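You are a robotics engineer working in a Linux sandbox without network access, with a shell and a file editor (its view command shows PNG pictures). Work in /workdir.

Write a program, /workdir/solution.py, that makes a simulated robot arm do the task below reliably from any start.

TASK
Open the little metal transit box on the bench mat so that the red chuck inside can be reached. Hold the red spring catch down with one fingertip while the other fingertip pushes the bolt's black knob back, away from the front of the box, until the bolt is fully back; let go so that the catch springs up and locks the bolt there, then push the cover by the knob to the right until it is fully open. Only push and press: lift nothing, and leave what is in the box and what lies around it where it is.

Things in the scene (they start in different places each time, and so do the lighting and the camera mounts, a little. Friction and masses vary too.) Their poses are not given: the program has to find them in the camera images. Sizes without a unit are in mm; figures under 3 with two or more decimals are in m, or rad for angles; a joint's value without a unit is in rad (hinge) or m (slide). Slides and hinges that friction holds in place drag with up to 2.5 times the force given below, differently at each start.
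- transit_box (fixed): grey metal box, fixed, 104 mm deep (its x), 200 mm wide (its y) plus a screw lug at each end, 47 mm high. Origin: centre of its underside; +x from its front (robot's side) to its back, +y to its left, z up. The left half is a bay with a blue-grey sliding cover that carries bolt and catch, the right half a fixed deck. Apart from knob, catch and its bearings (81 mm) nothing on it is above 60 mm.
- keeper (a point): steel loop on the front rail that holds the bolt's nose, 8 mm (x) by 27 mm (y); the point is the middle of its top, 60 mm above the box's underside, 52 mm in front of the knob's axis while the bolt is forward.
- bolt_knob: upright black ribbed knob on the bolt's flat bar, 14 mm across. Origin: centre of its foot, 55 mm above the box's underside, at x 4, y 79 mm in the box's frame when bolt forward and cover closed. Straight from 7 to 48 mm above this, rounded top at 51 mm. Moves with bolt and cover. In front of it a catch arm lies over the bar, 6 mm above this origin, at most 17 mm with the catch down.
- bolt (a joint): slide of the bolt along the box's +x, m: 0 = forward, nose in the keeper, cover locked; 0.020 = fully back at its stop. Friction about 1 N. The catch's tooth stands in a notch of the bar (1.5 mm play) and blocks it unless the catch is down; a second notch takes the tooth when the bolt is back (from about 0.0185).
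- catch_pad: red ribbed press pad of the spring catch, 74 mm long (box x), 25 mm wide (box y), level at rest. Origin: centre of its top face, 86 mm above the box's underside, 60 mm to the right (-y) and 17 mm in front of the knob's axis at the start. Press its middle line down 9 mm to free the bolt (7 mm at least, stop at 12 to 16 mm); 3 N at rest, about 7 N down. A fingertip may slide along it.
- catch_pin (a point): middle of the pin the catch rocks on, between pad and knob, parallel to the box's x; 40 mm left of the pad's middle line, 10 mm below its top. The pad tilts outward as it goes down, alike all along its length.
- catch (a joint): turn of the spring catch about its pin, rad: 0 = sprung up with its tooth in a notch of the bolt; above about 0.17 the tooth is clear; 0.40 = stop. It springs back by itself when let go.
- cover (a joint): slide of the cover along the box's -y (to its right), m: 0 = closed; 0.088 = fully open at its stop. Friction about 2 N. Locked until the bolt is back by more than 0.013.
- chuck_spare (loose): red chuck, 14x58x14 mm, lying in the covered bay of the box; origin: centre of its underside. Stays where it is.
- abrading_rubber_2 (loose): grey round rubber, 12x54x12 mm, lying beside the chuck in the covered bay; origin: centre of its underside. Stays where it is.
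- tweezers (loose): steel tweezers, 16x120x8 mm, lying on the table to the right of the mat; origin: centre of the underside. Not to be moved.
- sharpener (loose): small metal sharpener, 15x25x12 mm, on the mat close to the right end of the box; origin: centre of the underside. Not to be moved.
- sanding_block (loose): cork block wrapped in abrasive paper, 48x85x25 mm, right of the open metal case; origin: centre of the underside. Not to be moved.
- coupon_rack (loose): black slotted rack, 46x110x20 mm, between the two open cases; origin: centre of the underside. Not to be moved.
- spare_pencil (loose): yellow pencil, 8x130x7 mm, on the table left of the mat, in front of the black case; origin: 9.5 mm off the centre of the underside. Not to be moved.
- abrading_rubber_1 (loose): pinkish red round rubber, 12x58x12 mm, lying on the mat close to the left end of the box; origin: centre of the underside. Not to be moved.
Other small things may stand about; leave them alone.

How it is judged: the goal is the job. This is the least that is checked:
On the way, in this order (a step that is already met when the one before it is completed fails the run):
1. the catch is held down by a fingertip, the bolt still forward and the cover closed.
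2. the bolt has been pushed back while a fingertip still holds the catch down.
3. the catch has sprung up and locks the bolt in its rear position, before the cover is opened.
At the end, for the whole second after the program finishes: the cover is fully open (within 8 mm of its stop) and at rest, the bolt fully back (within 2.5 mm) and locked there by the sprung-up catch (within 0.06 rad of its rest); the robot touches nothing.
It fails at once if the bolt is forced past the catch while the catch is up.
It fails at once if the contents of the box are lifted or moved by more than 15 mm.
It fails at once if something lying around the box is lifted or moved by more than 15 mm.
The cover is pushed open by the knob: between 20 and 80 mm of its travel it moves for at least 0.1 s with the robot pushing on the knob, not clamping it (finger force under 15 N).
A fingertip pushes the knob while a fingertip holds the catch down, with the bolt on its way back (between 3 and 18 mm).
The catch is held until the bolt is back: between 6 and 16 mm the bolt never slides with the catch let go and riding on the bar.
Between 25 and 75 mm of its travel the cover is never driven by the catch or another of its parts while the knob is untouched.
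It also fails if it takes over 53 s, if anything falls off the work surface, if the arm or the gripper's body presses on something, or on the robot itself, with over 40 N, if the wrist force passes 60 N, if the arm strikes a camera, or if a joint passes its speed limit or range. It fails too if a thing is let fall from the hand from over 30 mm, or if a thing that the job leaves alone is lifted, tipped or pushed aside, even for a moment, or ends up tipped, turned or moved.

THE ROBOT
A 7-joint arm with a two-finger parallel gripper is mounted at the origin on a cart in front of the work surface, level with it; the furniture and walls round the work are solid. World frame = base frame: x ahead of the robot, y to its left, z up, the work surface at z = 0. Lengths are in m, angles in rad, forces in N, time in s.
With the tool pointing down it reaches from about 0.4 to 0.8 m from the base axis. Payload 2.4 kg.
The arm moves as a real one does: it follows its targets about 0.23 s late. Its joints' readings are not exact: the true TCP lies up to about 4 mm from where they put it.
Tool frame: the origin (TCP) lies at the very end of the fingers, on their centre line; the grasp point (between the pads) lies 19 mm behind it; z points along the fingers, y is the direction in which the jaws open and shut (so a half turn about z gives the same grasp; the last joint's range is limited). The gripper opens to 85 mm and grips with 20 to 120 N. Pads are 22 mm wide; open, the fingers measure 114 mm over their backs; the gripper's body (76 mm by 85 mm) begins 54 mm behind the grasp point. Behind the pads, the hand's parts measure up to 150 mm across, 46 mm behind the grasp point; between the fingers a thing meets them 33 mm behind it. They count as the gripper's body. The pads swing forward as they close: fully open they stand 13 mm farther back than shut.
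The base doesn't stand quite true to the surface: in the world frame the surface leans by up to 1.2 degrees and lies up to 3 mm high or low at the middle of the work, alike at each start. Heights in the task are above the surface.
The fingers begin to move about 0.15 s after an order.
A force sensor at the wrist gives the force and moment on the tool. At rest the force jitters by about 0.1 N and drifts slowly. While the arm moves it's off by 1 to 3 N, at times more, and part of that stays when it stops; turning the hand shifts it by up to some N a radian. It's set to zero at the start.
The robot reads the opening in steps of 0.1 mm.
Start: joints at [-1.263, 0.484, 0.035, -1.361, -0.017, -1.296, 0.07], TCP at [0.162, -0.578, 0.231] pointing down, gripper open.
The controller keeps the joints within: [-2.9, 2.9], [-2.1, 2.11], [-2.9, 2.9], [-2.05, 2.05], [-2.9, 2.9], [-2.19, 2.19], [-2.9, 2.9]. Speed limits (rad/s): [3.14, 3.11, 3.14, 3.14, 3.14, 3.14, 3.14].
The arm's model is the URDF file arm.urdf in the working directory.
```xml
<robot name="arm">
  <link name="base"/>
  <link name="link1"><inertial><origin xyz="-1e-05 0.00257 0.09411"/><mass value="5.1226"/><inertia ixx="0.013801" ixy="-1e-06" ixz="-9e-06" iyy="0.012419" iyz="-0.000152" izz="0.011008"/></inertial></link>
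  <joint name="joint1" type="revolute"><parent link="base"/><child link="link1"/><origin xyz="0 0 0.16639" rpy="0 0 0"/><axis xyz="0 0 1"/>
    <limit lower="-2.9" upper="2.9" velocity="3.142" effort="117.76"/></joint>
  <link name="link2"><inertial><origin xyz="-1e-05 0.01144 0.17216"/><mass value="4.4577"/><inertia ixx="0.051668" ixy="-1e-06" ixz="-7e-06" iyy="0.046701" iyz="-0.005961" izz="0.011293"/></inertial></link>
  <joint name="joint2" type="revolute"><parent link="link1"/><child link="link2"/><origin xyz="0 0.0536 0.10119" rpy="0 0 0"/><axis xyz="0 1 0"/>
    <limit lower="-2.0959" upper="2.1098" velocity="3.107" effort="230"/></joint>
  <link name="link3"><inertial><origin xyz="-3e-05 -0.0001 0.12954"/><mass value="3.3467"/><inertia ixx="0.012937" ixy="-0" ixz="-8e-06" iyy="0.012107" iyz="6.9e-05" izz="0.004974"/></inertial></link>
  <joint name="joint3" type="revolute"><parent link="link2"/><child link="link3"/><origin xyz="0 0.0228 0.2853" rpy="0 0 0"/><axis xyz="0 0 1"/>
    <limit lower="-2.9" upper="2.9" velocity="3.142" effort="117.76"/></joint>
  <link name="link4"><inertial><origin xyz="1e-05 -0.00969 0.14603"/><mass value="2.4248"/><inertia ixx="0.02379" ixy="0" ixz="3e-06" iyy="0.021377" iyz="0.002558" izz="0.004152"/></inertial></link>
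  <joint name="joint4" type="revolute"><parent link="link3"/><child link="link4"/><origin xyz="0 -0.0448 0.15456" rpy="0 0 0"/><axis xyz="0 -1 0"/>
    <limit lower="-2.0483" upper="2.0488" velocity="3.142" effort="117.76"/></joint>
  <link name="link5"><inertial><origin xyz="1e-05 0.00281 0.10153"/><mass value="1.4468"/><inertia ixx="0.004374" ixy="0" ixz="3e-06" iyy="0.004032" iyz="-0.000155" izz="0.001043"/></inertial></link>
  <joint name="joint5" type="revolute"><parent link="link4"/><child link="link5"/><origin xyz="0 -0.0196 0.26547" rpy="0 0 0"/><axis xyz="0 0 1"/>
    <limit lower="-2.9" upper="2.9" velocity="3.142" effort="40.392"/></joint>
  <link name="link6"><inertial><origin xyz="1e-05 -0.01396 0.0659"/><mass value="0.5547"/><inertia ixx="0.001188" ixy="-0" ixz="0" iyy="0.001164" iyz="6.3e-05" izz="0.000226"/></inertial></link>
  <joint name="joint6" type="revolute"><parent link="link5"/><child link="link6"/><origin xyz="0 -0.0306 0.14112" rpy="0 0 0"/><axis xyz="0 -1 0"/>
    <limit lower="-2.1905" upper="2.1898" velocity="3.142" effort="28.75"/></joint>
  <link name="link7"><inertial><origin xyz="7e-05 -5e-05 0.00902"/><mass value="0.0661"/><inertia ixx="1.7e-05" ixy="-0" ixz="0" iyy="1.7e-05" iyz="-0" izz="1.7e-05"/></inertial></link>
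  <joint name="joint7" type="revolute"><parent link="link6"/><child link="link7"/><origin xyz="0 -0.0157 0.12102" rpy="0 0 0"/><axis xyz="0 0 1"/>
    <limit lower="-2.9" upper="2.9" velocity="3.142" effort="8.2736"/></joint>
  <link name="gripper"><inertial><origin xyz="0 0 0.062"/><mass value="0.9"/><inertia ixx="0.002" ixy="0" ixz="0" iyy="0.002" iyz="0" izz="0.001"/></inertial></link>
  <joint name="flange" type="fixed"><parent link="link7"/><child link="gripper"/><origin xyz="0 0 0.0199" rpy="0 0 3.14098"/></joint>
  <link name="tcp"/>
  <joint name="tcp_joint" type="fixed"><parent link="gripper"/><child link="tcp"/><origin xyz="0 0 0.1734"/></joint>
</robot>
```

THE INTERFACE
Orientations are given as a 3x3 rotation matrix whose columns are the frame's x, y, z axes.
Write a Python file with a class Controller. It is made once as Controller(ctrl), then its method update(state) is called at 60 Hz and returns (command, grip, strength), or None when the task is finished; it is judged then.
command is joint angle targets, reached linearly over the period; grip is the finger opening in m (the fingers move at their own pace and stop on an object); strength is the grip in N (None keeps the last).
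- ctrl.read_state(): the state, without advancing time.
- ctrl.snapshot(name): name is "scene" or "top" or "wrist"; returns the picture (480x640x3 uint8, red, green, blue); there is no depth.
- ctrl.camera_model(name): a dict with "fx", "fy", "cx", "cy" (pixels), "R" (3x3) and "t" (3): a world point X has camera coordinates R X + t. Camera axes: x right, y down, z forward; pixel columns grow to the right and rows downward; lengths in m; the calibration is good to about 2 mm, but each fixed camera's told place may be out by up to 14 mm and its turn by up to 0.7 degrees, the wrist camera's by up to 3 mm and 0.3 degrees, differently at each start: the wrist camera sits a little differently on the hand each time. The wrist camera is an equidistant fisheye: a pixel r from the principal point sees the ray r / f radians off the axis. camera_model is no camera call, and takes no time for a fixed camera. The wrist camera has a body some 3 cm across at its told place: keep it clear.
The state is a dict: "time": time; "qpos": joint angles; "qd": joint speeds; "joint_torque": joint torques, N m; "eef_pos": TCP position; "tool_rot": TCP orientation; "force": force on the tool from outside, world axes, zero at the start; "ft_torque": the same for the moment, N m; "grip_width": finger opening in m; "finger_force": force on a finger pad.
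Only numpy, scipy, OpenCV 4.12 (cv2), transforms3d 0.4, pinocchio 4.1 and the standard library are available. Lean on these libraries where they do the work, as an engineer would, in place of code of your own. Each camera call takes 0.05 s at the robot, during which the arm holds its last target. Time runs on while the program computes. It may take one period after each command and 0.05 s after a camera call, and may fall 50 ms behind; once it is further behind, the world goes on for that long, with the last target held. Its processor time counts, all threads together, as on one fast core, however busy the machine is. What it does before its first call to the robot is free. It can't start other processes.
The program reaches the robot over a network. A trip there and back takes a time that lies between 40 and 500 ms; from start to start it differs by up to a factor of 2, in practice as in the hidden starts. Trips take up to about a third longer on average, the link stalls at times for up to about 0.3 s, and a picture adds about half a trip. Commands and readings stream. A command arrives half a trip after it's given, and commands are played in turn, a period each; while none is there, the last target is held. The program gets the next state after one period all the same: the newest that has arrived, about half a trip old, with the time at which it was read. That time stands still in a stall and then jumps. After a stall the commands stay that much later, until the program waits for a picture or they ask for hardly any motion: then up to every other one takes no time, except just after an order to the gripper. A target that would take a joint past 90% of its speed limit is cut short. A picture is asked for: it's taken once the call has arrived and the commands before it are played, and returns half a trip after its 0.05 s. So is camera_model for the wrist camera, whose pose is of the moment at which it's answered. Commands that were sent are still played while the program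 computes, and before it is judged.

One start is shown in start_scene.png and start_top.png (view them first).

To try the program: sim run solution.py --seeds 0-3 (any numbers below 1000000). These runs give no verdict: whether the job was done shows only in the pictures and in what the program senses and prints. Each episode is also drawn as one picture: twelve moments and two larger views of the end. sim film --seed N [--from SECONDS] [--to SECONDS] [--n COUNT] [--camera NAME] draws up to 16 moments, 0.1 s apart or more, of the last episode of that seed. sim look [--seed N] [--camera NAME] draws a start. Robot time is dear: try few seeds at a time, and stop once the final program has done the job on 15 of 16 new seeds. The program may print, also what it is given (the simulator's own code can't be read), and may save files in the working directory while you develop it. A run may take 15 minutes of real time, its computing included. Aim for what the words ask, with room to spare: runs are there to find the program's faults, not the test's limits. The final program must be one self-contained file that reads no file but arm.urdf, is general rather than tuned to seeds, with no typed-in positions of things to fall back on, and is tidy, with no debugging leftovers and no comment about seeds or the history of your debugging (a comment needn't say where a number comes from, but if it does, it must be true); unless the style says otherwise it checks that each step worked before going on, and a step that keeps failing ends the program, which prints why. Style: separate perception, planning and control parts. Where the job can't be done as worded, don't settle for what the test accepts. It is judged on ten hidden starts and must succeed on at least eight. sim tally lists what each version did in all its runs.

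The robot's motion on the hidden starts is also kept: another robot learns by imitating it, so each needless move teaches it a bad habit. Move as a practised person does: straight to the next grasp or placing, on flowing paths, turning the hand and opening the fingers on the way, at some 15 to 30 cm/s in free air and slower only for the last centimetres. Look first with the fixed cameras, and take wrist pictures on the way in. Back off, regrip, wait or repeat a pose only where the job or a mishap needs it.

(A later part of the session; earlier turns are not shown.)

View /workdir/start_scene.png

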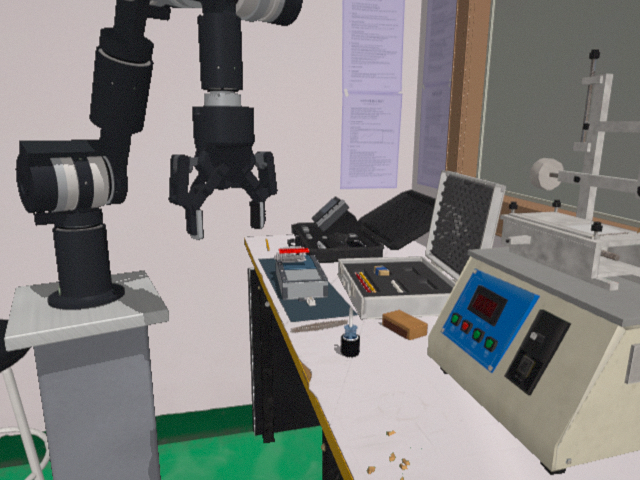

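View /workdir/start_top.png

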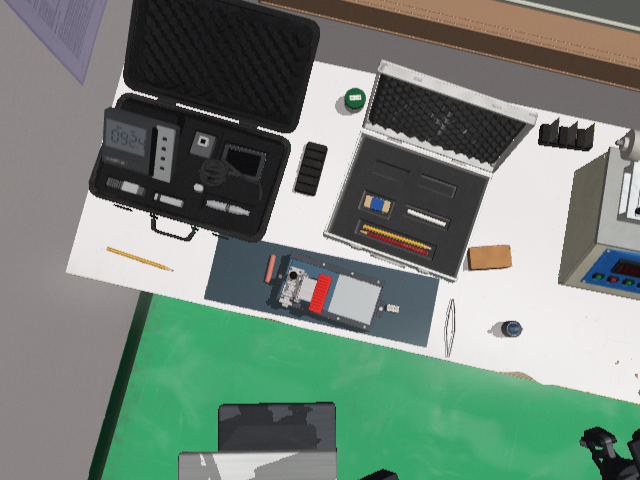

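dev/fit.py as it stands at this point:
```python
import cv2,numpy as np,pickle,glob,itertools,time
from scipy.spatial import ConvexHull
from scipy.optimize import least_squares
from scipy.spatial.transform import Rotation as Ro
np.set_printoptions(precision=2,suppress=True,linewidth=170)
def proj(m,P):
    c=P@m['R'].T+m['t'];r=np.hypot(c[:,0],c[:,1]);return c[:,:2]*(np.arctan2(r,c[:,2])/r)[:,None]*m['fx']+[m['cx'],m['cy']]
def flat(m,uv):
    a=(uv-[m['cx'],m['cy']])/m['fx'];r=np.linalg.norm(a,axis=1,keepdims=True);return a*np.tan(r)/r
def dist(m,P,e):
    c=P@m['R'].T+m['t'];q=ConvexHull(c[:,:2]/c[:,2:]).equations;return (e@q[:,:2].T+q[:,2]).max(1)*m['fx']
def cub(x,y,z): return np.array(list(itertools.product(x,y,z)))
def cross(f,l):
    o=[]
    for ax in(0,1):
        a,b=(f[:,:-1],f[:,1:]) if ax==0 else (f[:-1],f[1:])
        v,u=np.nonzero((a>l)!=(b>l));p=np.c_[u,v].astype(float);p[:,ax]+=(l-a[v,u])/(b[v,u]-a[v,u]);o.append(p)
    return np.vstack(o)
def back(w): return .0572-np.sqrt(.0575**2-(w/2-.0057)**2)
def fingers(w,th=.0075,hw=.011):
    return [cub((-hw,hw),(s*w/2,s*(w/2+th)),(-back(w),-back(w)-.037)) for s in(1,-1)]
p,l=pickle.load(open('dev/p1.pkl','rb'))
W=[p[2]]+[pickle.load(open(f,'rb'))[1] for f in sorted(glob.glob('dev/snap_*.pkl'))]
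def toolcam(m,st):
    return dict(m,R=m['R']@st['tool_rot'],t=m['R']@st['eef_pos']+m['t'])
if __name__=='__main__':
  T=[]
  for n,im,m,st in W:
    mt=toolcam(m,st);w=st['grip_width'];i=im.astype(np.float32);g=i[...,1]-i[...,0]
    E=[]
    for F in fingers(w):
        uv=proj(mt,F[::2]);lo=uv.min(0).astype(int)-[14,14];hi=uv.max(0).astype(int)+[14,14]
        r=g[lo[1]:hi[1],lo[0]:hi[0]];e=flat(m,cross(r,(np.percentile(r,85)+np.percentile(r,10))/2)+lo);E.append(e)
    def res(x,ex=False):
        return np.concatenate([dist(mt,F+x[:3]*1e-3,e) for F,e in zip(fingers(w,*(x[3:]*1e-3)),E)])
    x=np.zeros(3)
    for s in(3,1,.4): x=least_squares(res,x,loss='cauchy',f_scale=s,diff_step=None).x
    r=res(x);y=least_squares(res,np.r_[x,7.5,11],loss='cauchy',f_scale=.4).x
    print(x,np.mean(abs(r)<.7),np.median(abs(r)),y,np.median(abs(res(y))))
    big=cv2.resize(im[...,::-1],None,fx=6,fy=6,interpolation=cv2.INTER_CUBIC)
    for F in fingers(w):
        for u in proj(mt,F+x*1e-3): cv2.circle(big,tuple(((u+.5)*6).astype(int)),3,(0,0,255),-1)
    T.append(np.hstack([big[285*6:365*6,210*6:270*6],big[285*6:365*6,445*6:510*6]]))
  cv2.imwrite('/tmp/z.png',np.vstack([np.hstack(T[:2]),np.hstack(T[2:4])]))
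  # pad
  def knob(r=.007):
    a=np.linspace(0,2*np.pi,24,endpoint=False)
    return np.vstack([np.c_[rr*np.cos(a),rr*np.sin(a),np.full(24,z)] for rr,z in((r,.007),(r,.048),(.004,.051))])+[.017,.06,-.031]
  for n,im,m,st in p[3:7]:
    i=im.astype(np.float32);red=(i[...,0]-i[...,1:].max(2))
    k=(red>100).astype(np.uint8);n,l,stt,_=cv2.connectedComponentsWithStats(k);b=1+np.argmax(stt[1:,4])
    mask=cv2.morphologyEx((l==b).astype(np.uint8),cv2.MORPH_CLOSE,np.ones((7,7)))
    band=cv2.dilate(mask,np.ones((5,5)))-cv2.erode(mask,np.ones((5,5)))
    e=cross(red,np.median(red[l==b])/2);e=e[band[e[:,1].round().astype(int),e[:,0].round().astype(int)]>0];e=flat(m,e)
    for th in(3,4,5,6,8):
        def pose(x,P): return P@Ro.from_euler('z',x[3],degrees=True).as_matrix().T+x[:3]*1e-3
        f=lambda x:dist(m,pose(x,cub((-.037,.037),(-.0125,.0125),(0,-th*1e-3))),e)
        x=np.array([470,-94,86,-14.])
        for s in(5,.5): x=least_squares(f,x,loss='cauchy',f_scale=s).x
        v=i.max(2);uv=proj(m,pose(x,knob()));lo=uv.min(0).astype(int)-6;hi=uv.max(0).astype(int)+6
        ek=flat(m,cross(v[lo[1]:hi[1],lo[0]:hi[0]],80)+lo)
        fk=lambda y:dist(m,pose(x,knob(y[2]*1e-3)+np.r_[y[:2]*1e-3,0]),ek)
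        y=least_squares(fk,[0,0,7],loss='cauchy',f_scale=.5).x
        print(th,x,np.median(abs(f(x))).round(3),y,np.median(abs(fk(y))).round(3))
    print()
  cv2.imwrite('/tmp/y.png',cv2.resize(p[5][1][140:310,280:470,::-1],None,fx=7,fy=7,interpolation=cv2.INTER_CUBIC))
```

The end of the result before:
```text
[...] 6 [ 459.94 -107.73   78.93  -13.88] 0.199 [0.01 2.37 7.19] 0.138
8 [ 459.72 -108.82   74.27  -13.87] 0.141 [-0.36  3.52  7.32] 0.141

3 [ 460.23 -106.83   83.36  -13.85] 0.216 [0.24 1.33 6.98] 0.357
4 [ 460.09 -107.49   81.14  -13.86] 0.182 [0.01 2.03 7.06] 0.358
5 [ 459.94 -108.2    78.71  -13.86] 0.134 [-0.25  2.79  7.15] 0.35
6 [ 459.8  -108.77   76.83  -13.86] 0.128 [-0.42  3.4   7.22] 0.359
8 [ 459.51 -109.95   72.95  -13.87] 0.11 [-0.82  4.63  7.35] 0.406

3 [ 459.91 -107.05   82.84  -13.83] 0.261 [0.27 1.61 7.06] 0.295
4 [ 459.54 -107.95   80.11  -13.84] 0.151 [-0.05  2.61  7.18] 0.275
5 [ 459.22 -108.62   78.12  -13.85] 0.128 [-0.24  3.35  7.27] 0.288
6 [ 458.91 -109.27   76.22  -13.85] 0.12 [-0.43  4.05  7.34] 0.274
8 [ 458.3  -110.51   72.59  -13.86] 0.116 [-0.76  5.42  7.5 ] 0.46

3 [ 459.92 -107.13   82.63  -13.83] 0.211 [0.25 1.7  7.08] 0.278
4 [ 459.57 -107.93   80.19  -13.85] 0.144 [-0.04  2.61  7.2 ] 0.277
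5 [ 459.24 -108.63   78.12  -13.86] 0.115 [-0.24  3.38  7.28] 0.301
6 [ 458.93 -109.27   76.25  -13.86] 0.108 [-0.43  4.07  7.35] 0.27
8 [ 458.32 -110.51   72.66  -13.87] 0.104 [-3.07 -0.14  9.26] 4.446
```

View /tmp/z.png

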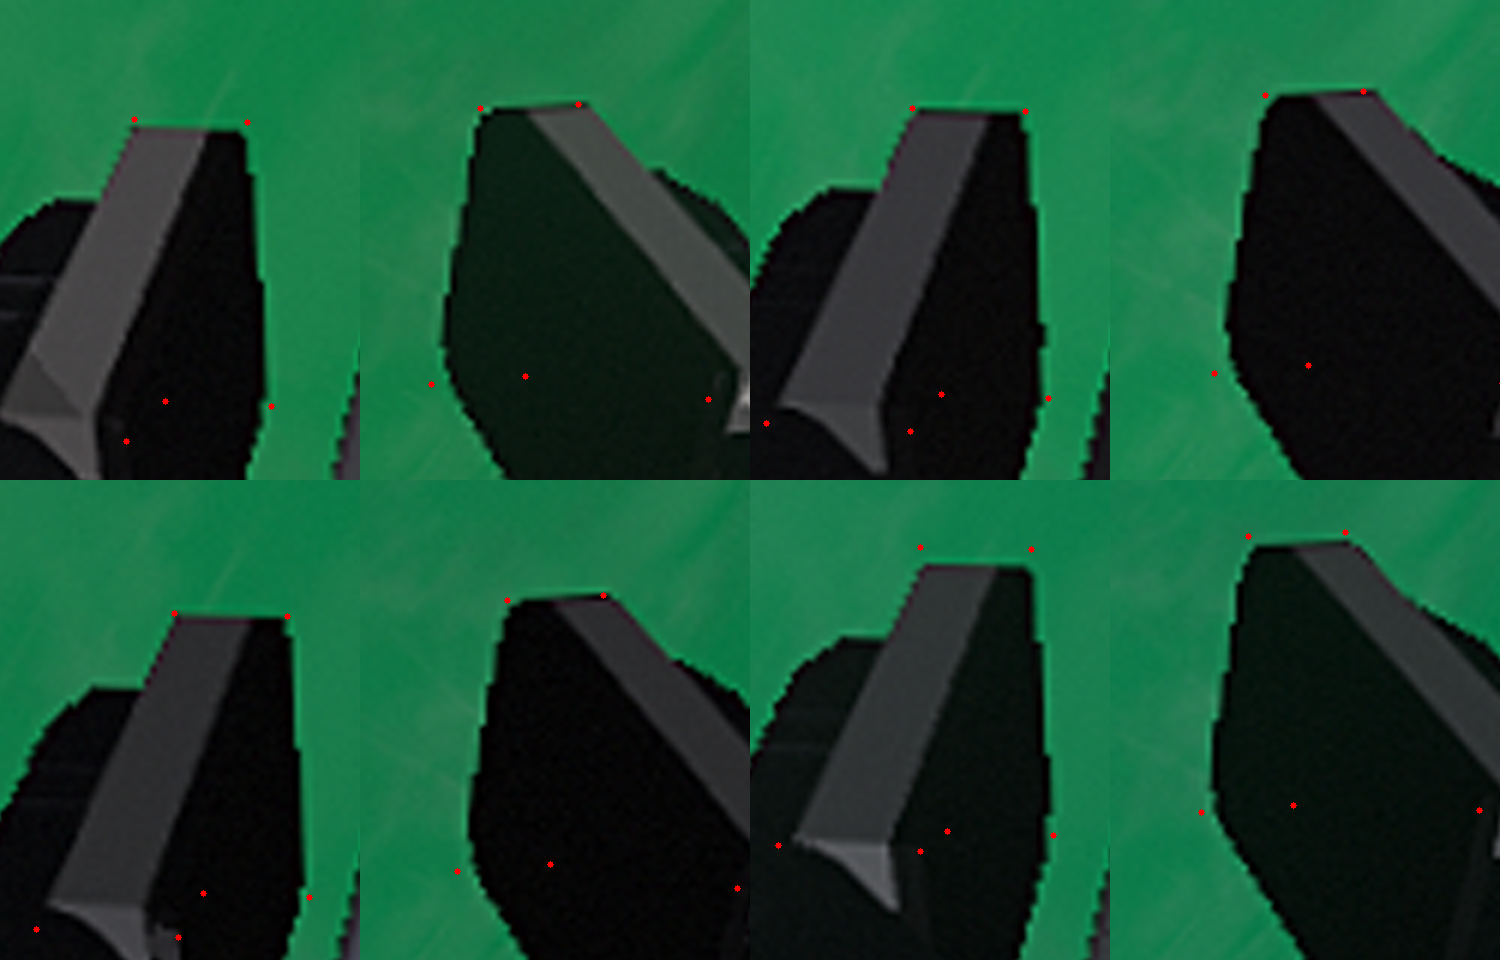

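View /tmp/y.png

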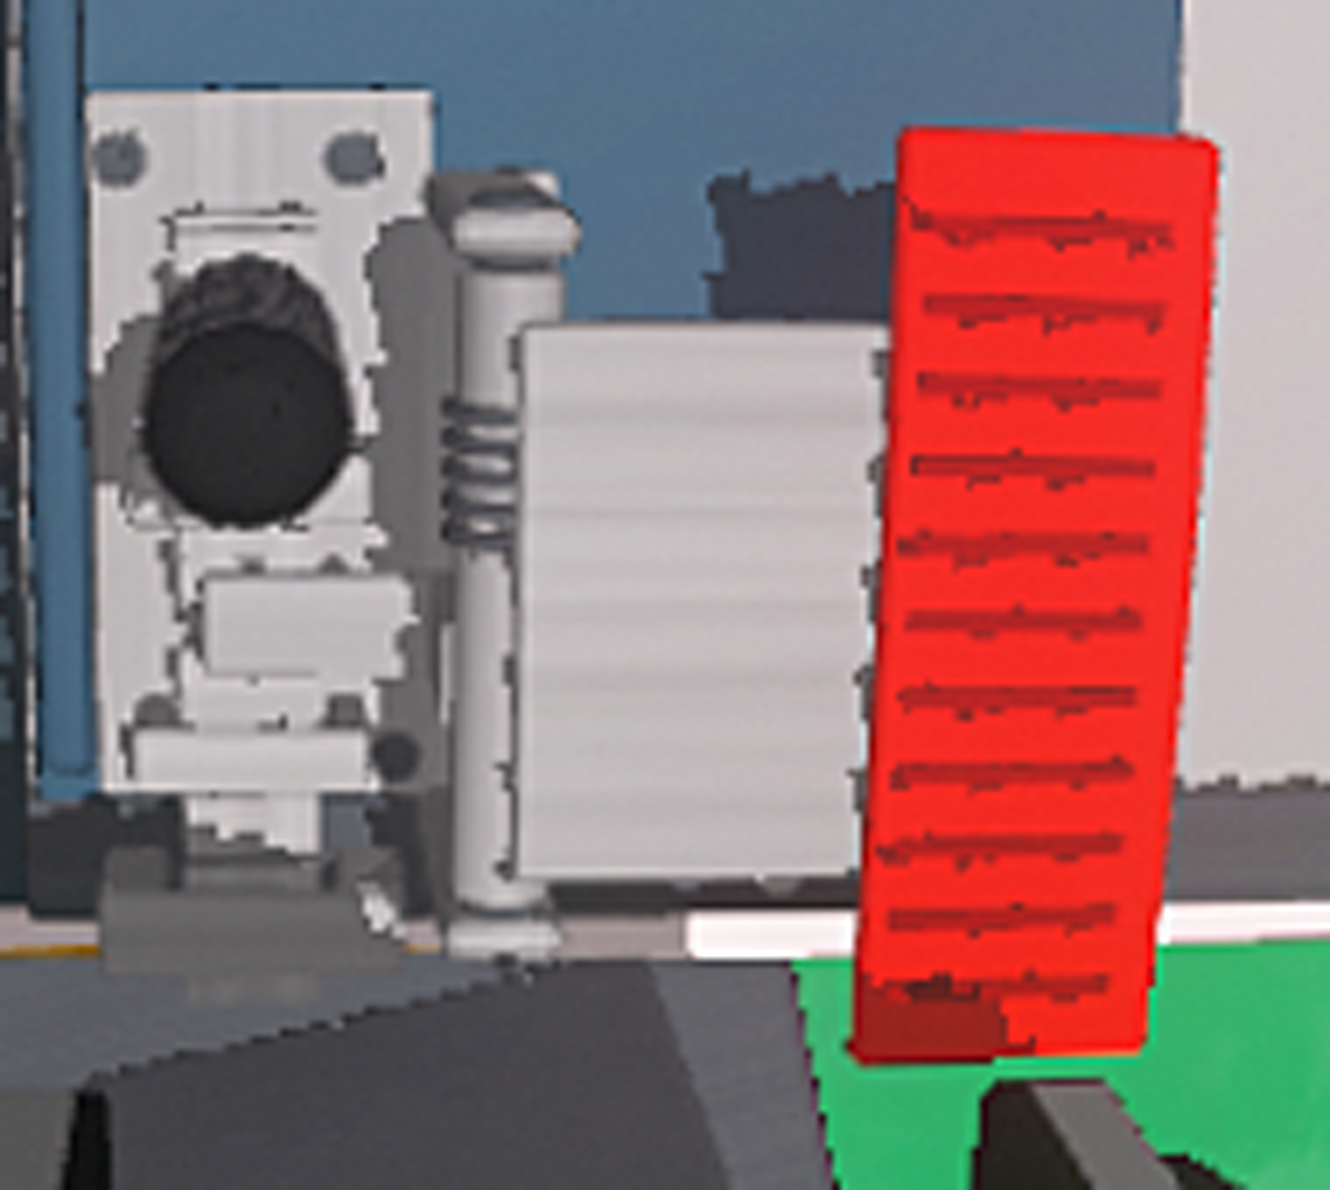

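```bash
cd /workdir; cat > solution.py <<'E'
"""Open the transit box: hold the catch down, push the bolt back, let go, push the cover open.

The hand points down with its jaws across the box, so that the right fingertip lands on the
catch pad while the left one stands in front of the knob.

Positions on the box are in the PAD FRAME: the box's axes, with the origin at the centre of the
pad's top face when the cover is closed and the catch is up. Units: m, rad, s, N.
"""
from dataclasses import dataclass

import cv2
import numpy as np
import pinocchio as pin
from scipy.ndimage import map_coordinates
from scipy.optimize import least_squares

RATE = 60

# The box
PAD_HEIGHT = 0.086                          # above the work surface
PAD_LENGTH, PAD_WIDTH = 0.074, 0.025
CATCH_PIN = np.array([0.0, 0.040, -0.010])
KNOB_RIM = np.array([0.017, 0.060, 0.017])  # centre of the top of the knob's straight part
KNOB_RADIUS = 0.007
BOLT_TRAVEL, COVER_TRAVEL = 0.020, 0.088

# The fingers
FINGER_WIDTH, FINGER_THICKNESS = 0.022, 0.0075
FINGER_LINK, FINGER_LINK_OFFSET = 0.0575, 0.0057


class Failure(Exception):
    """A step could not be done; the message says why."""


def tip_setback(opening):
    """How far behind the TCP the fingertips stand: they swing back on a link as they open."""
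    def reach(width):
        return np.sqrt(FINGER_LINK ** 2 - (width / 2 - FINGER_LINK_OFFSET) ** 2)
    return reach(0.0) - reach(opening)


def place(pose, points):
    """Apply a pose to one point or to rows of points."""
    return np.asarray(points) @ pose.rotation.T + pose.translation


def level_pose(position, yaw):
    return pin.SE3(pin.rpy.rpyToMatrix(0.0, 0.0, float(yaw)), np.array(position, float))


def tool_pose(state):
    return pin.SE3(np.array(state["tool_rot"]), np.array(state["eef_pos"]))


# ------------------------------------------------------------------------------ perception

@dataclass
class Camera:
    focal: np.ndarray
    centre: np.ndarray
    pose: pin.SE3
    fisheye: bool

    @classmethod
    def from_model(cls, model, fisheye=False):
        pose = pin.SE3(np.array(model["R"]), np.array(model["t"])).inverse()
        return cls(np.array([model["fx"], model["fy"]]), np.array([model["cx"], model["cy"]]),
                   pose, fisheye)

    def moved(self, motion):
        return Camera(self.focal, self.centre, motion * self.pose, self.fisheye)

    def project(self, points):
        local = place(self.pose.inverse(), points)
        flat = local[:, :2] / local[:, 2:]
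        if self.fisheye:
            radius = np.linalg.norm(flat, axis=1, keepdims=True) + 1e-12
            flat = flat * np.arctan(radius) / radius
        return flat * self.focal + self.centre

    def on_level(self, pixels, height):
        """Where the rays of some pixels meet a level plane."""
        flat = (pixels - self.centre) / self.focal
        if self.fisheye:
            angle = np.linalg.norm(flat, axis=1, keepdims=True) + 1e-12
            flat = flat * np.tan(angle) / angle
        rays = np.c_[flat, np.ones(len(flat))] @ self.pose.rotation.T
        eye = self.pose.translation
        return eye + rays * (height - eye[2]) / rays[:, 2:]


@dataclass
class Edge:
    """Points along a silhouette edge of a model, and the way out of the body at each."""
    points: np.ndarray
    outward: np.ndarray
    shade: str      # the entry of shades() in which the body is brighter than its background


@dataclass
class Mechanism:
    bolt: float = 0.0
    catch: float = 0.0
    cover: float = 0.0

    def __str__(self):
        return (f"bolt {1e3 * self.bolt:.1f} mm, catch {self.catch:.2f} rad, "
                f"cover {1e3 * self.cover:.1f} mm")


def shades(image):
    red, green, blue = cv2.split(image.astype(np.float32))
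    return {"red": red - (green + blue) / 2, "dark": -(red + green + blue) / 3}


def straight_edge(start, end, outward, shade, count=16):
    return Edge(np.linspace(start, end, count), np.tile(np.array(outward, float), (count, 1)), shade)


def trace_edge(edge, camera, shade, reach):
    """Seek an edge up to `reach` pixels from where the model puts it.

    Returns the pixels found, the edge's normals there, and which of them show a clear step.
    """
    pixels = camera.project(edge.points)
    normals = np.gradient(pixels, axis=0) @ [[0.0, -1.0], [1.0, 0.0]]
    out = camera.project(edge.points + 1e-3 * edge.outward) - pixels
    normals *= np.sign(np.sum(normals * out, axis=1, keepdims=True))
    normals /= np.linalg.norm(normals, axis=1, keepdims=True)
    offsets = np.arange(-reach - 1, reach + 1.01, 0.25)
    samples = pixels[:, None] + offsets[None, :, None] * normals[:, None]
    profile = map_coordinates(shade, [samples[..., 1], samples[..., 0]], order=1, mode="nearest")
    drop, offsets = profile[:, :-8] - profile[:, 8:], offsets[4:-4]
    step = drop.max(axis=1)
    near_peak = np.abs(offsets - offsets[drop.argmax(axis=1), None]) <= 1.5
    weight = near_peak * np.maximum(drop - step[:, None] / 2, 0) + 1e-9
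    shift = weight @ offsets / weight.sum(axis=1)
    return pixels + shift[:, None] * normals, normals, step > 15


def fit_edges(model, guess, camera, picture, reaches=(8, 4, 2.5)):
    """Adjust the parameters of model(parameters) -> [Edge] until it lies on the picture's edges.

    Returns the parameters and, for each edge, the share of its points that the picture bears out.
    """
    params = np.array(guess, float)
    for reach in reaches:
        edges = model(params)
        traces = [trace_edge(edge, camera, picture[edge.shade], reach) for edge in edges]
        pixels, normals, seen = (np.concatenate(column) for column in zip(*traces))

        def misses(x):
            points = np.vstack([edge.points for edge in model(x)])
            return np.sum((camera.project(points) - pixels) * normals, axis=1) * seen

        params = least_squares(misses, params, loss="cauchy", f_scale=reach / 5, x_scale="jac",
                               max_nfev=8).x
    good = seen & (np.abs(misses(params)) < 1.0)
    ends = np.cumsum([len(edge.points) for edge in edges])[:-1]
    return params, np.array([part.mean() for part in np.split(good, ends)])


def finger_edges(opening):
    """The fingertips' outline in the tool frame, as seen from the wrist camera's (+x) side."""
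    x, z, edges = FINGER_WIDTH / 2, -tip_setback(opening), []
    for side in (1, -1):
        inner, outer = side * opening / 2, side * (opening / 2 + FINGER_THICKNESS)
        trim = side * 0.0015
        edges += [
            straight_edge((x, inner + trim, z), (x, outer - trim, z), (0, 0, 1), "dark"),
            straight_edge((x - 0.003, inner, z), (0.005 - x, inner, z), (0, -side, 0), "dark"),
            straight_edge((x, outer, z - 0.002), (x, outer, z - 0.009), (0, side, 0), "dark"),
        ]
    return edges


def calibrate_wrist(image, camera, opening):
    """Correct the place of the wrist camera, given in the tool frame, by the fingertips it sees."""
    outline = finger_edges(opening)

    def model(shift):
        return [Edge(edge.points + shift, edge.outward, edge.shade) for edge in outline]

    picture = {"dark": -image[..., 1].astype(np.float32)}
    shift, support = fit_edges(model, np.zeros(3), camera, picture, reaches=(12, 8, 4, 2.5))
    if support.mean() < 0.6 or np.abs(shift).max() > 0.006:
        return None
    return camera.moved(level_pose(-shift, 0.0))


def box_edges(pad_frame, mechanism, eye):
    """The pad's back, right and front edges and the half of the knob's rim away from the eye."""
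    x, y, trim = PAD_LENGTH / 2, PAD_WIDTH / 2, 0.003
    cover = pad_frame * level_pose((0.0, -mechanism.cover, 0.0), 0.0)
    rock = pin.rpy.rpyToMatrix(float(mechanism.catch), 0.0, 0.0)
    pad = cover * pin.SE3(rock, CATCH_PIN - rock @ CATCH_PIN)
    edges = [Edge(place(pad, edge.points), edge.outward @ pad.rotation.T, edge.shade) for edge in (
        straight_edge((x, y - trim, 0), (x, trim - y, 0), (1, 0, 0), "red"),
        straight_edge((x - trim, -y, 0), (trim - x, -y, 0), (0, -1, 0), "red", 24),
        straight_edge((-x, y - trim, 0), (-x, trim - y, 0), (-1, 0, 0), "red"))]
    knob = place(cover, KNOB_RIM + (mechanism.bolt, 0, 0))
    angles = np.arctan2(knob[1] - eye[1], knob[0] - eye[0]) + np.linspace(-1.6, 1.6, 28)
    radial = np.c_[np.cos(angles), np.sin(angles), np.zeros(len(angles))]
    return edges + [Edge(knob + KNOB_RADIUS * radial, radial, "dark")]


def find_pad(image, camera):
    """Rough pad frame, from the red patch that has the pad's size; the box's front faces the robot."""
    red, green, blue = cv2.split(image.astype(np.float32))
    mask = ((red > 60) & (red > 2.2 * np.maximum(green, blue))).astype(np.uint8)
    outlines, _ = cv2.findContours(mask, cv2.RETR_EXTERNAL, cv2.CHAIN_APPROX_NONE)
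    best, least = None, 0.5
    for outline in outlines:
        if cv2.contourArea(outline) < 100:
            continue
        points = camera.on_level(outline[:, 0].astype(float), PAD_HEIGHT)[:, :2]
        corners = cv2.boxPoints(cv2.minAreaRect((1e3 * points).astype(np.float32))) / 1e3
        across, along = sorted(np.diff(corners[:3], axis=0), key=np.linalg.norm)
        misfit = (abs(np.linalg.norm(along) / PAD_LENGTH - 1) * 2
                  + abs(np.linalg.norm(across) / PAD_WIDTH - 1))
        if misfit < least:
            centre = corners.mean(axis=0)
            along = along * np.sign(along @ centre)
            best, least = level_pose((*centre, PAD_HEIGHT), np.arctan2(along[1], along[0])), misfit
    return best


def refine_pad(image, camera, rough):
    """Exact pad frame from a wrist picture of the closed box, or None if its edges don't fit."""
    def frame(x):
        return rough * level_pose(x[:3], x[3])

    x, support = fit_edges(lambda x: box_edges(frame(x), Mechanism(), camera.pose.translation),
                           np.zeros(4), camera, shades(image))
    return frame(x) if support.min() > 0.4 and abs(x[2]) < 0.015 else None


def read_mechanism(image, camera, pad_frame):
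    """Bolt, catch and cover as a wrist picture shows them, or None if they can't be made out."""
    picture, eye = shades(image), camera.pose.translation
    grid = np.mgrid[0:BOLT_TRAVEL + 1e-4:0.001, 0:COVER_TRAVEL + 1e-4:0.001].reshape(2, -1).T
    knobs = place(pad_frame, KNOB_RIM + np.c_[grid[:, 0], -grid[:, 1], np.zeros(len(grid))])
    radial = box_edges(pad_frame, Mechanism(), eye)[-1].outward

    def darkness(radius):
        u, v = camera.project((knobs[:, None] + radius * radial[::2]).reshape(-1, 3)).T
        return map_coordinates(picture["dark"], [v, u], order=0).reshape(len(knobs), -1)

    ring = darkness(KNOB_RADIUS - 0.0015) - darkness(KNOB_RADIUS + 0.0015)
    bolt, cover = grid[np.minimum(ring, 40).mean(axis=1).argmax()]
    fits = [fit_edges(lambda x: box_edges(pad_frame, Mechanism(*x), eye), (bolt, catch, cover),
                      camera, picture, reaches=(5, 2.5)) for catch in (0.0, 0.17)]
    x, support = max(fits, key=lambda fit: fit[1].sum())
    return Mechanism(*x) if support[-1] > 0.4 and support[:-1].sum() > 0.6 else None


# -------------------------------------------------------------------------------- planning

class Arm:
    """Inverse kinematics of the arm."""

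    def __init__(self):
        self.model = pin.buildModelFromUrdf("arm.urdf")
        self.data = self.model.createData()
        self.tcp = self.model.getFrameId("tcp")
        self.limits = self.model.lowerPositionLimit + 0.02, self.model.upperPositionLimit - 0.02

    def pose(self, q):
        pin.framesForwardKinematics(self.model, self.data, q)
        return self.data.oMf[self.tcp].copy()

    def solve(self, goal, q):
        """Joints near q for a TCP pose; at a joint limit the others make the best of it."""
        weight = np.array([1, 1, 1, 0.2, 0.2, 0.2])
        for _ in range(60):
            now = self.pose(q)
            error = weight * np.r_[goal.translation - now.translation,
                                   pin.log3(goal.rotation @ now.rotation.T)]
            jacobian = weight[:, None] * pin.computeFrameJacobian(
                self.model, self.data, q, self.tcp, pin.LOCAL_WORLD_ALIGNED)
            jacobian[:, 2] = 0      # the third joint stays put, which keeps the elbow up
            step = np.linalg.lstsq(jacobian, error, rcond=1e-4)[0]
            jacobian[:, np.clip(q + step, *self.limits) != q + step] *= np.abs(step).max() > 0.1
            step = np.linalg.lstsq(jacobian, error, rcond=1e-4)[0]
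            q = np.clip(q + step / max(1, np.abs(step).max() / 0.3), *self.limits)
            if np.abs(step).max() < 1e-5:
                break
        return q


def progress(t, duration, ramp):
    """Share of a move done at times t: smooth ramps at both ends, steady speed between."""
    def run_up(t):
        t = np.maximum(t, 0)
        rising = np.minimum(t, ramp)
        return (rising - ramp / np.pi * np.sin(np.pi * rising / ramp)) / 2 + t - rising
    return (run_up(t) - run_up(t - duration + ramp)) / (duration - ramp)


@dataclass
class Stroke:
    """One straight part of a move; strokes that overlap in time blend into a flowing path."""
    shift: tuple
    start: float
    duration: float
    ramp: float = 0.35


def blend(origin, strokes):
    """Samples, one per period, of the sum of some strokes."""
    t = np.arange(1, np.ceil(RATE * max(s.start + s.duration for s in strokes)) + 1) / RATE
    return origin + sum(np.outer(progress(t - s.start, s.duration, min(s.ramp, s.duration / 2)),
                                 s.shift) for s in strokes)


class Plan:
    """Paths of the hand: rows of (x, y, z) in the pad frame, of the point midway between the tips."""

    OPENING = 0.054
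    FREE_SPEED = 0.29
    LOOKOUT = np.array([-0.025, 0.012, 0.075])
    PRESS_DEPTH = 0.0095
    CLEAR_HEIGHT = 0.0055   # tips over the sprung-up pad, yet beside the knob's straight part
    GAP = 0.004             # between finger and knob before a push
    # The hand's place when its left finger touches the knob: edge on from the front, face on from the left.
    AT_FRONT = KNOB_RIM[:2] - (KNOB_RADIUS + FINGER_WIDTH / 2, (OPENING + FINGER_THICKNESS) / 2)
    AT_SIDE = KNOB_RIM[:2] + (-0.003, KNOB_RADIUS - OPENING / 2)

    @classmethod
    def tcp(cls, pad_frame, hand):
        """TCP pose for a place of the hand: pointing down, the camera towards the box's back."""
        return pad_frame * pin.SE3(np.diag([1.0, -1.0, -1.0]), hand - (0, 0, tip_setback(cls.OPENING)))

    @classmethod
    def hand(cls, pad_frame, tcp):
        return pad_frame.actInv(tcp.translation) + (0, 0, tip_setback(cls.OPENING))

    @classmethod
    def swing(cls, arm, q, goal):
        """Joint path through free air to a TCP pose."""
        end = arm.solve(goal, q)
        route = [arm.pose(qi).translation for qi in np.linspace(q, end, 10)]
        length = np.linalg.norm(np.diff(route, axis=0), axis=1).sum()
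        return blend(q, [Stroke(end - q, 0, length / cls.FREE_SPEED + 0.5, ramp=0.5)])

    @classmethod
    def press(cls, hand, mechanism, depth):
        """Down in front of the knob and on to the pad, slowly for the last of the way."""
        x, y = cls.AT_FRONT + (mechanism.bolt - cls.GAP, -mechanism.cover) - hand[:2]
        slow = min(hand[2], 0.006) + depth
        return blend(hand, [Stroke((x, y, 0), 0, 0.55),
                            Stroke((0, 0, slow - depth - hand[2]), 0.05, 0.7),
                            Stroke((0, 0, -slow), 0.45, 0.75, ramp=0.25)])

    @classmethod
    def push_bolt(cls, hand):
        """Along the pad to the bolt's stop, creeping the last bit in case the stop lies farther."""
        creep = 0.005
        x = cls.AT_FRONT[0] + BOLT_TRAVEL - 0.002 - hand[0]
        return blend(hand, [Stroke((x, 0, 0), 0, 0.8, ramp=0.25),
                            Stroke((creep, 0, 0), 0.55, 0.8, ramp=0.25)])

    @classmethod
    def release(cls, hand, mechanism):
        """Up off the pad, then round the knob to its left side."""
        side = cls.AT_SIDE + (mechanism.bolt, cls.GAP - mechanism.cover)
        return blend(hand, [Stroke((0, 0, cls.CLEAR_HEIGHT - hand[2]), 0, 0.55),
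                            Stroke((-cls.GAP, 0, 0), 0, 0.55),
                            Stroke((0, side[1] - hand[1], 0), 0.4, 0.5),
                            Stroke((side[0] - hand[0] + cls.GAP, 0, 0), 0.68, 0.55)])

    @classmethod
    def return_to_front(cls, hand, mechanism):
        """From beside the knob round to its front again."""
        x, y = cls.AT_FRONT + (mechanism.bolt - cls.GAP, -mechanism.cover) - hand[:2]
        return blend(hand, [Stroke((x, 0, 0), 0, 0.6), Stroke((0, y, 0), 0.45, 0.5)])

    @classmethod
    def push_cover(cls, hand):
        """To the right up to the cover's stop, creeping the last bit."""
        creep = 0.005
        y = cls.AT_SIDE[1] - COVER_TRAVEL + 0.002 - hand[1]
        duration = abs(y) / 0.09 + 0.45
        return blend(hand, [Stroke((0, y, 0), 0, duration, ramp=0.45),
                            Stroke((0, -creep, 0), duration - 0.25, 0.8, ramp=0.25)])

    @classmethod
    def withdraw(cls, hand):
        """Off the knob and up."""
        return blend(hand, [Stroke((0, cls.GAP + 0.002, 0), 0, 0.4), Stroke((0, 0, 0.05), 0.15, 0.6)])

    @classmethod
    def return_to_side(cls, hand, mechanism):
        """From above down to the knob's left side again."""
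        x, y = cls.AT_SIDE + (mechanism.bolt, cls.GAP - mechanism.cover) - hand[:2]
        return blend(hand, [Stroke((x, y, 0), 0, 0.7), Stroke((0, 0, cls.CLEAR_HEIGHT - hand[2]), 0.6, 0.7)])


# --------------------------------------------------------------------------------- control

class Controller:
    """Runs the job as a generator that yields one joint target per period."""

    TRIES = 3
    GRIP_STRENGTH = 80.0
    LEAD = 0.08             # targets run this far ahead of the path, to make up some of the arm's lag
    STOP_FORCE = 14.0       # a push ends when it meets this
    CRASH_FORCE = 25.0

    def __init__(self, ctrl):
        self.ctrl = ctrl
        self.arm = Arm()
        self.state = None
        self.q = None               # where the joints were last sent
        self.wrist = None           # the wrist camera, in the tool frame
        self.pad_frame = None
        self.free_force = None      # the force reading with nothing touched
        self.job = self.open_box()

    def update(self, state):
        self.state = state
        try:
            return next(self.job), Plan.OPENING, self.GRIP_STRENGTH
        except StopIteration:
            return None
        except Failure as failure:
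            print(f"Stopped: {failure}")
            return None

    # The job

    def open_box(self):
        self.q = np.array(self.state["qpos"], float)
        rough = self.survey()
        yield from self.locate_box(rough)
        yield from self.draw_bolt()
        yield from self.slide_cover()

    def survey(self):
        """Find the box from above and calibrate the wrist camera, before the arm moves."""
        top = Camera.from_model(self.ctrl.camera_model("top"))
        rough = self.keep_looking("top", lambda image: find_pad(image, top), "the red catch pad")
        told = Camera.from_model(self.ctrl.camera_model("wrist"), fisheye=True)
        told = told.moved(tool_pose(self.ctrl.read_state()).inverse())
        self.wrist = self.keep_looking(
            "wrist", lambda image: calibrate_wrist(image, told, self.state["grip_width"]), "the fingertips")
        return rough

    def locate_box(self, rough):
        """Swing over the box and measure it with the wrist camera."""
        for _ in range(self.TRIES):
            yield from self.follow(Plan.swing(self.arm, self.q, Plan.tcp(rough, Plan.LOOKOUT)))
            yield from self.settle()
            image = self.ctrl.snapshot("wrist")
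            camera = self.wrist_camera()
            rough = find_pad(image, camera) or rough
            self.pad_frame = refine_pad(image, camera, rough)
            if self.pad_frame is not None:
                self.free_force = np.array(self.state["force"])
                return
        raise Failure("pad and knob could not be measured with the wrist camera")

    def draw_bolt(self):
        """Hold the catch down, push the bolt back, let go, and see that the bolt is locked."""
        mechanism = Mechanism()
        for attempt in range(self.TRIES):
            yield from self.move(Plan.press(self.hand(), mechanism, Plan.PRESS_DEPTH))
            yield from self.settle()
            yield from self.move(Plan.push_bolt(self.hand()), push=(1, 0, 0))
            yield from self.settle()
            yield from self.move(Plan.release(self.hand(), Mechanism(bolt=BOLT_TRAVEL)))
            mechanism = yield from self.inspect()
            print(f"After the bolt push: {mechanism}")
            return

    def slide_cover(self):
        yield from self.move(Plan.push_cover(self.hand()), push=(0, -1, 0))
        yield from self.settle()
        yield from self.move(Plan.withdraw(self.hand()))
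        mechanism = yield from self.inspect()
        print(f"After the cover push: {mechanism}")

    # Sensing

    def keep_looking(self, name, find, what):
        for _ in range(self.TRIES):
            found = find(self.ctrl.snapshot(name))
            if found is not None:
                return found
        raise Failure(f"{what} could not be made out in the {name} picture")

    def wrist_camera(self):
        return self.wrist.moved(tool_pose(self.ctrl.read_state()))

    def inspect(self):
        yield from self.settle()
        return self.keep_looking(
            "wrist", lambda image: read_mechanism(image, self.wrist_camera(), self.pad_frame),
            "knob and catch")

    def hand(self):
        return Plan.hand(self.pad_frame, self.arm.pose(self.q))

    def force(self):
        """Contact force on the hand, in the box's axes."""
        return (np.array(self.state["force"]) - self.free_force) @ self.pad_frame.rotation

    # Moving

    def follow(self, joint_path):
        for q in joint_path:
            target = q + (q - self.q) * self.LEAD * RATE
            self.q = q
            yield np.clip(target, *self.arm.limits)

    def move(self, path, push=None):
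        """Follow a path of the hand; a push along the given direction ends early at a stop."""
        for hand in path:
            if push is not None and -self.force() @ push > self.STOP_FORCE:
                return
            yield from self.follow([self.arm.solve(Plan.tcp(self.pad_frame, hand), self.q)])

    def settle(self):
        """Hold the target until the arm has caught up with it."""
        goal = self.arm.pose(self.q).translation
        for _ in range(RATE // 2):
            if np.linalg.norm(goal - self.state["eef_pos"]) < 0.0007:
                return
            yield self.q
E
cat > dev/off.py <<'E'
import sys,pickle,glob,time;sys.path.insert(0,'.')
from solution import *
import solution as S
np.set_printoptions(precision=2,suppress=True,linewidth=170)
of=S.fit_edges
def fe(*a,**k):
    r=of(*a,**k);print('    fit',r[0]*1e3,r[1]);return r
S.fit_edges=fe
p,l=pickle.load(open('dev/p1.pkl','rb'))
SN=[pickle.load(open(f,'rb')) for f in sorted(glob.glob('dev/snap_*.pkl'))]
for top,(n,im,m,st) in SN+[(p[0],p[2])]:
    r=find_pad(top[1],Camera.from_model(top[2]));print(r.translation*1e3,np.degrees(pin.rpy.matrixToRpy(r.rotation)[2]))
    t=time.time();c=calibrate_wrist(im,Camera.from_model(m,True).moved(tool_pose(st).inverse()),st['grip_width']);print(time.time()-t)
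for n,im,m,st in p[3:7]:
    calibrate_wrist(im,Camera.from_model(m,True).moved(tool_pose(st).inverse()),st['grip_width'])
for n,im,m,st in p[3:7]:
    cam=c.moved(tool_pose(st));t=time.time();r=find_pad(im,cam);f=refine_pad(im,cam,r);print(f.translation*1e3,np.degrees(pin.rpy.matrixToRpy(f.rotation)[2]),time.time()-t)
    t=time.time();print(read_mechanism(im,cam,f),time.time()-t)
a=Arm()
for x in(.38,.40,.42,.46):
  for z in (.075,.16):
    g=Plan.tcp(level_pose((x,-.05,z),-.25),np.zeros(3));q=a.solve(g,l[0][0]['qpos']);print(x,z,q,pin.log6(g.actInv(a.pose(q))).vector*1e3)
E
OMP_NUM_THREADS=1 python dev/off.py
```

```text
[469.54 -64.47  86.  ] -12.9038870781224
    fit [-0.73 -0.99 -1.11] [1. 1. 0. 1. 1. 1.]
0.01108860969543457
[490.26 -73.7   86.  ] -21.129960301263363
    fit [-3.21 -0.64  0.19] [1. 1. 0. 1. 1. 1.]
0.009829521179199219
[482.89 -51.92  86.  ] -11.502322015152028
    fit [-0.24 -0.97  2.59] [1. 1. 0. 0. 1. 1.]
0.010413646697998047
[ 452.45 -116.65   86.  ] -21.718015683139367
    fit [ 1.28 -0.32  1.23] [1.  1.  0.5 1.  1.  1. ]
0.009799003601074219
[485.3  -99.83  86.  ] -16.64060502586092
    fit [-1.2  -0.19 -2.04] [1. 1. 0. 1. 1. 1.]
0.010201692581176758
[476.79 -43.47  86.  ] -9.288539884387713
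    fit [0. 0. 0.] [0.   0.   0.   0.   0.   0.12]
0.007103919982910156
[448.01 -93.71  86.  ] -14.107498744793816
    fit [0. 0. 0.] [0.   0.   0.   0.   0.   0.06]
0.006907463073730469
    fit [0. 0. 0.] [0. 0. 0. 0. 0. 0.]
    fit [-1.68 -3.13 -0.62] [1.   1.   1.   0.25 1.   0.38]
    fit [-1.66 -3.13 -0.7 ] [1.   1.   1.   0.19 1.   0.  ]
    fit [0. 0. 0.] [0.   0.   0.   0.   0.   0.12]
Traceback (most recent call last):
  File "/workdir/dev/off.py", line 17, in <module>
    cam=c.moved(tool_pose(st));t=time.time();r=find_pad(im,cam);f=refine_pad(im,cam,r);print(f.translation*1e3,np.degrees(pin.rpy.matrixToRpy(f.rotation)[2]),time.time()-t)
        ^^^^^^^
AttributeError: 'NoneType' object has no attribute 'moved'
```

```bash
cd /workdir; python - <<'E'
s=open('solution.py').read()
s=s.replace('''        params = least_squares(misses, params, loss="cauchy", f_scale=reach / 5, x_scale="jac",
                               max_nfev=8).x''','''        start = params
        loss = "cauchy" if reach == reaches[-1] else "soft_l1"
        params = start + least_squares(lambda change: misses(start + change), np.zeros(len(start)),
                                       loss=loss, f_scale=0.6, x_scale=0.01, ftol=1e-4, max_nfev=15).x''')
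s=s.replace('''    return {"red": red - (green + blue) / 2, "dark": -(red + green + blue) / 3}''','''    return {"red": red - (green + blue) / 2, "dark": -(red + green + blue) / 3, "not green": red - green}''')
a=s.index('def finger_edges');b=s.index('def calibrate_wrist')
s=s[:a]+s[a:b].replace('"dark"','"not green"')+s[b:]
s=s.replace('''    picture = {"dark": -image[..., 1].astype(np.float32)}
''','').replace("np.zeros(3), camera, picture, reaches","np.zeros(3), camera, shades(image), reaches")
open('solution.py','w').write(s)
E
OMP_NUM_THREADS=1 python dev/off.py
```

```text
[469.54 -64.47  86.  ] -12.9038870781224
    fit [-0.74 -0.97 -1.15] [1. 1. 0. 1. 1. 1.]
0.01199483871459961
[490.26 -73.7   86.  ] -21.129960301263363
    fit [-3.18 -0.62  0.12] [1.   1.   0.19 1.   1.   1.  ]
0.010480165481567383
[482.89 -51.92  86.  ] -11.502322015152028
    fit [-0.25 -0.96  2.54] [1. 1. 0. 0. 1. 1.]
0.010474681854248047
[ 452.45 -116.65   86.  ] -21.718015683139367
    fit [ 1.24 -0.31  1.16] [1.  1.  0.5 1.  1.  1. ]
0.009997129440307617
[485.3  -99.83  86.  ] -16.64060502586092
    fit [-1.18 -0.17 -2.06] [1. 1. 0. 1. 1. 1.]
0.010416984558105469
[476.79 -43.47  86.  ] -9.288539884387713
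    fit [-0.93 -1.86 -0.82] [1.   1.   0.   0.06 1.   1.  ]
0.009960174560546875
[448.01 -93.71  86.  ] -14.107498744793816
    fit [-2.05 -3.07 -0.38] [1. 1. 0. 0. 1. 1.]
0.01072072982788086
    fit [-2.32 -2.68  0.63] [1. 1. 1. 0. 0. 1.]
    fit [-1.7  -3.13 -0.77] [1.   1.   1.   0.   0.   0.38]
    fit [-0.07 -4.32 -4.34] [1.   1.   1.   0.   0.   0.38]
    fit [-2.1  -3.08 -0.41] [1.  1.  0.  0.5 1.  1. ]
    fit [ 0.   -0.1  -0.53  2.65] [1. 1. 1. 1.]
[ 462.01 -109.41   85.47] -13.929047768630143 0.014397621154785156
    fit [0.06 6.24 0.01] [1. 1. 1. 1.]
    fit [0.06 6.16 0.01] [1. 1. 1. 1.]
bolt 0.1 mm, catch 0.01 rad, cover 0.0 mm 0.019107818603515625
    fit [-0.22 -0.17 -0.68 -4.18] [1.   1.   1.   0.96]
[ 462.04 -109.45   85.32] -14.041925699917616 0.013512372970581055
    fit [0.06 2.33 0.01] [1.   1.   1.   0.96]
    fit [0.06 2.19 0.01] [1.   1.   1.   0.96]
bolt 0.1 mm, catch 0.00 rad, cover 0.0 mm 0.019510984420776367
    fit [-0.15 -0.2  -0.48 -3.18] [1.   1.   1.   0.96]
[ 462.07 -109.38   85.52] -14.003280529116045 0.013538360595703125
    fit [0.06 1.32 0.01] [1.   1.   1.   0.96]
    fit [0.06 1.12 0.01] [1.   1.   1.   0.96]
bolt 0.1 mm, catch 0.00 rad, cover 0.0 mm 0.020383358001708984
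    fit [-0.16 -0.19 -0.55 -3.12] [1.   1.   1.   0.96]
[ 462.07 -109.39   85.45] -13.969102591623177 0.012919902801513672
    fit [0.07 2.07 0.01] [1.   1.   1.   0.93]
    fit [0.07 2.32 0.01] [1.   1.   1.   0.93]
bolt 0.1 mm, catch 0.00 rad, cover 0.0 mm 0.019336223602294922
0.38 0.075 [-0.07  0.24  0.04 -2.03 -0.01 -0.73  0.22] [ 84.24 -17.7  -45.61  30.31 141.19   1.21]
0.38 0.16 [-0.08  0.14  0.04 -2.03  0.01 -1.01  0.2 ] [  5.3   -0.64  -2.9    2.05 -42.59  -0.  ]
0.4 0.075 [-0.09  0.34  0.04 -2.03  0.02 -0.85  0.19] [  7.58  -2.26  -7.21   9.84 -73.02  -1.81]
0.4 0.16 [-0.07  0.15  0.04 -2.03 -0.01 -0.97  0.22] [ 0.16 -0.02 -0.08  0.06 -1.32 -0.  ]
0.42 0.075 [-0.07  0.35  0.04 -2.03 -0.01 -0.79  0.21] [  3.68  -0.49  -1.09   1.54 -29.94  -0.  ]
0.42 0.16 [-0.07  0.19  0.04 -1.98 -0.01 -0.97  0.22] [0. 0. 0. 0. 0. 0.]
0.46 0.075 [-0.06  0.4   0.04 -1.96 -0.02 -0.79  0.23] [ 0. -0. -0.  0.  0. -0.]
0.46 0.16 [-0.06  0.27  0.04 -1.88 -0.01 -1.    0.23] [-0.  0.  0.  0.  0. -0.]
```

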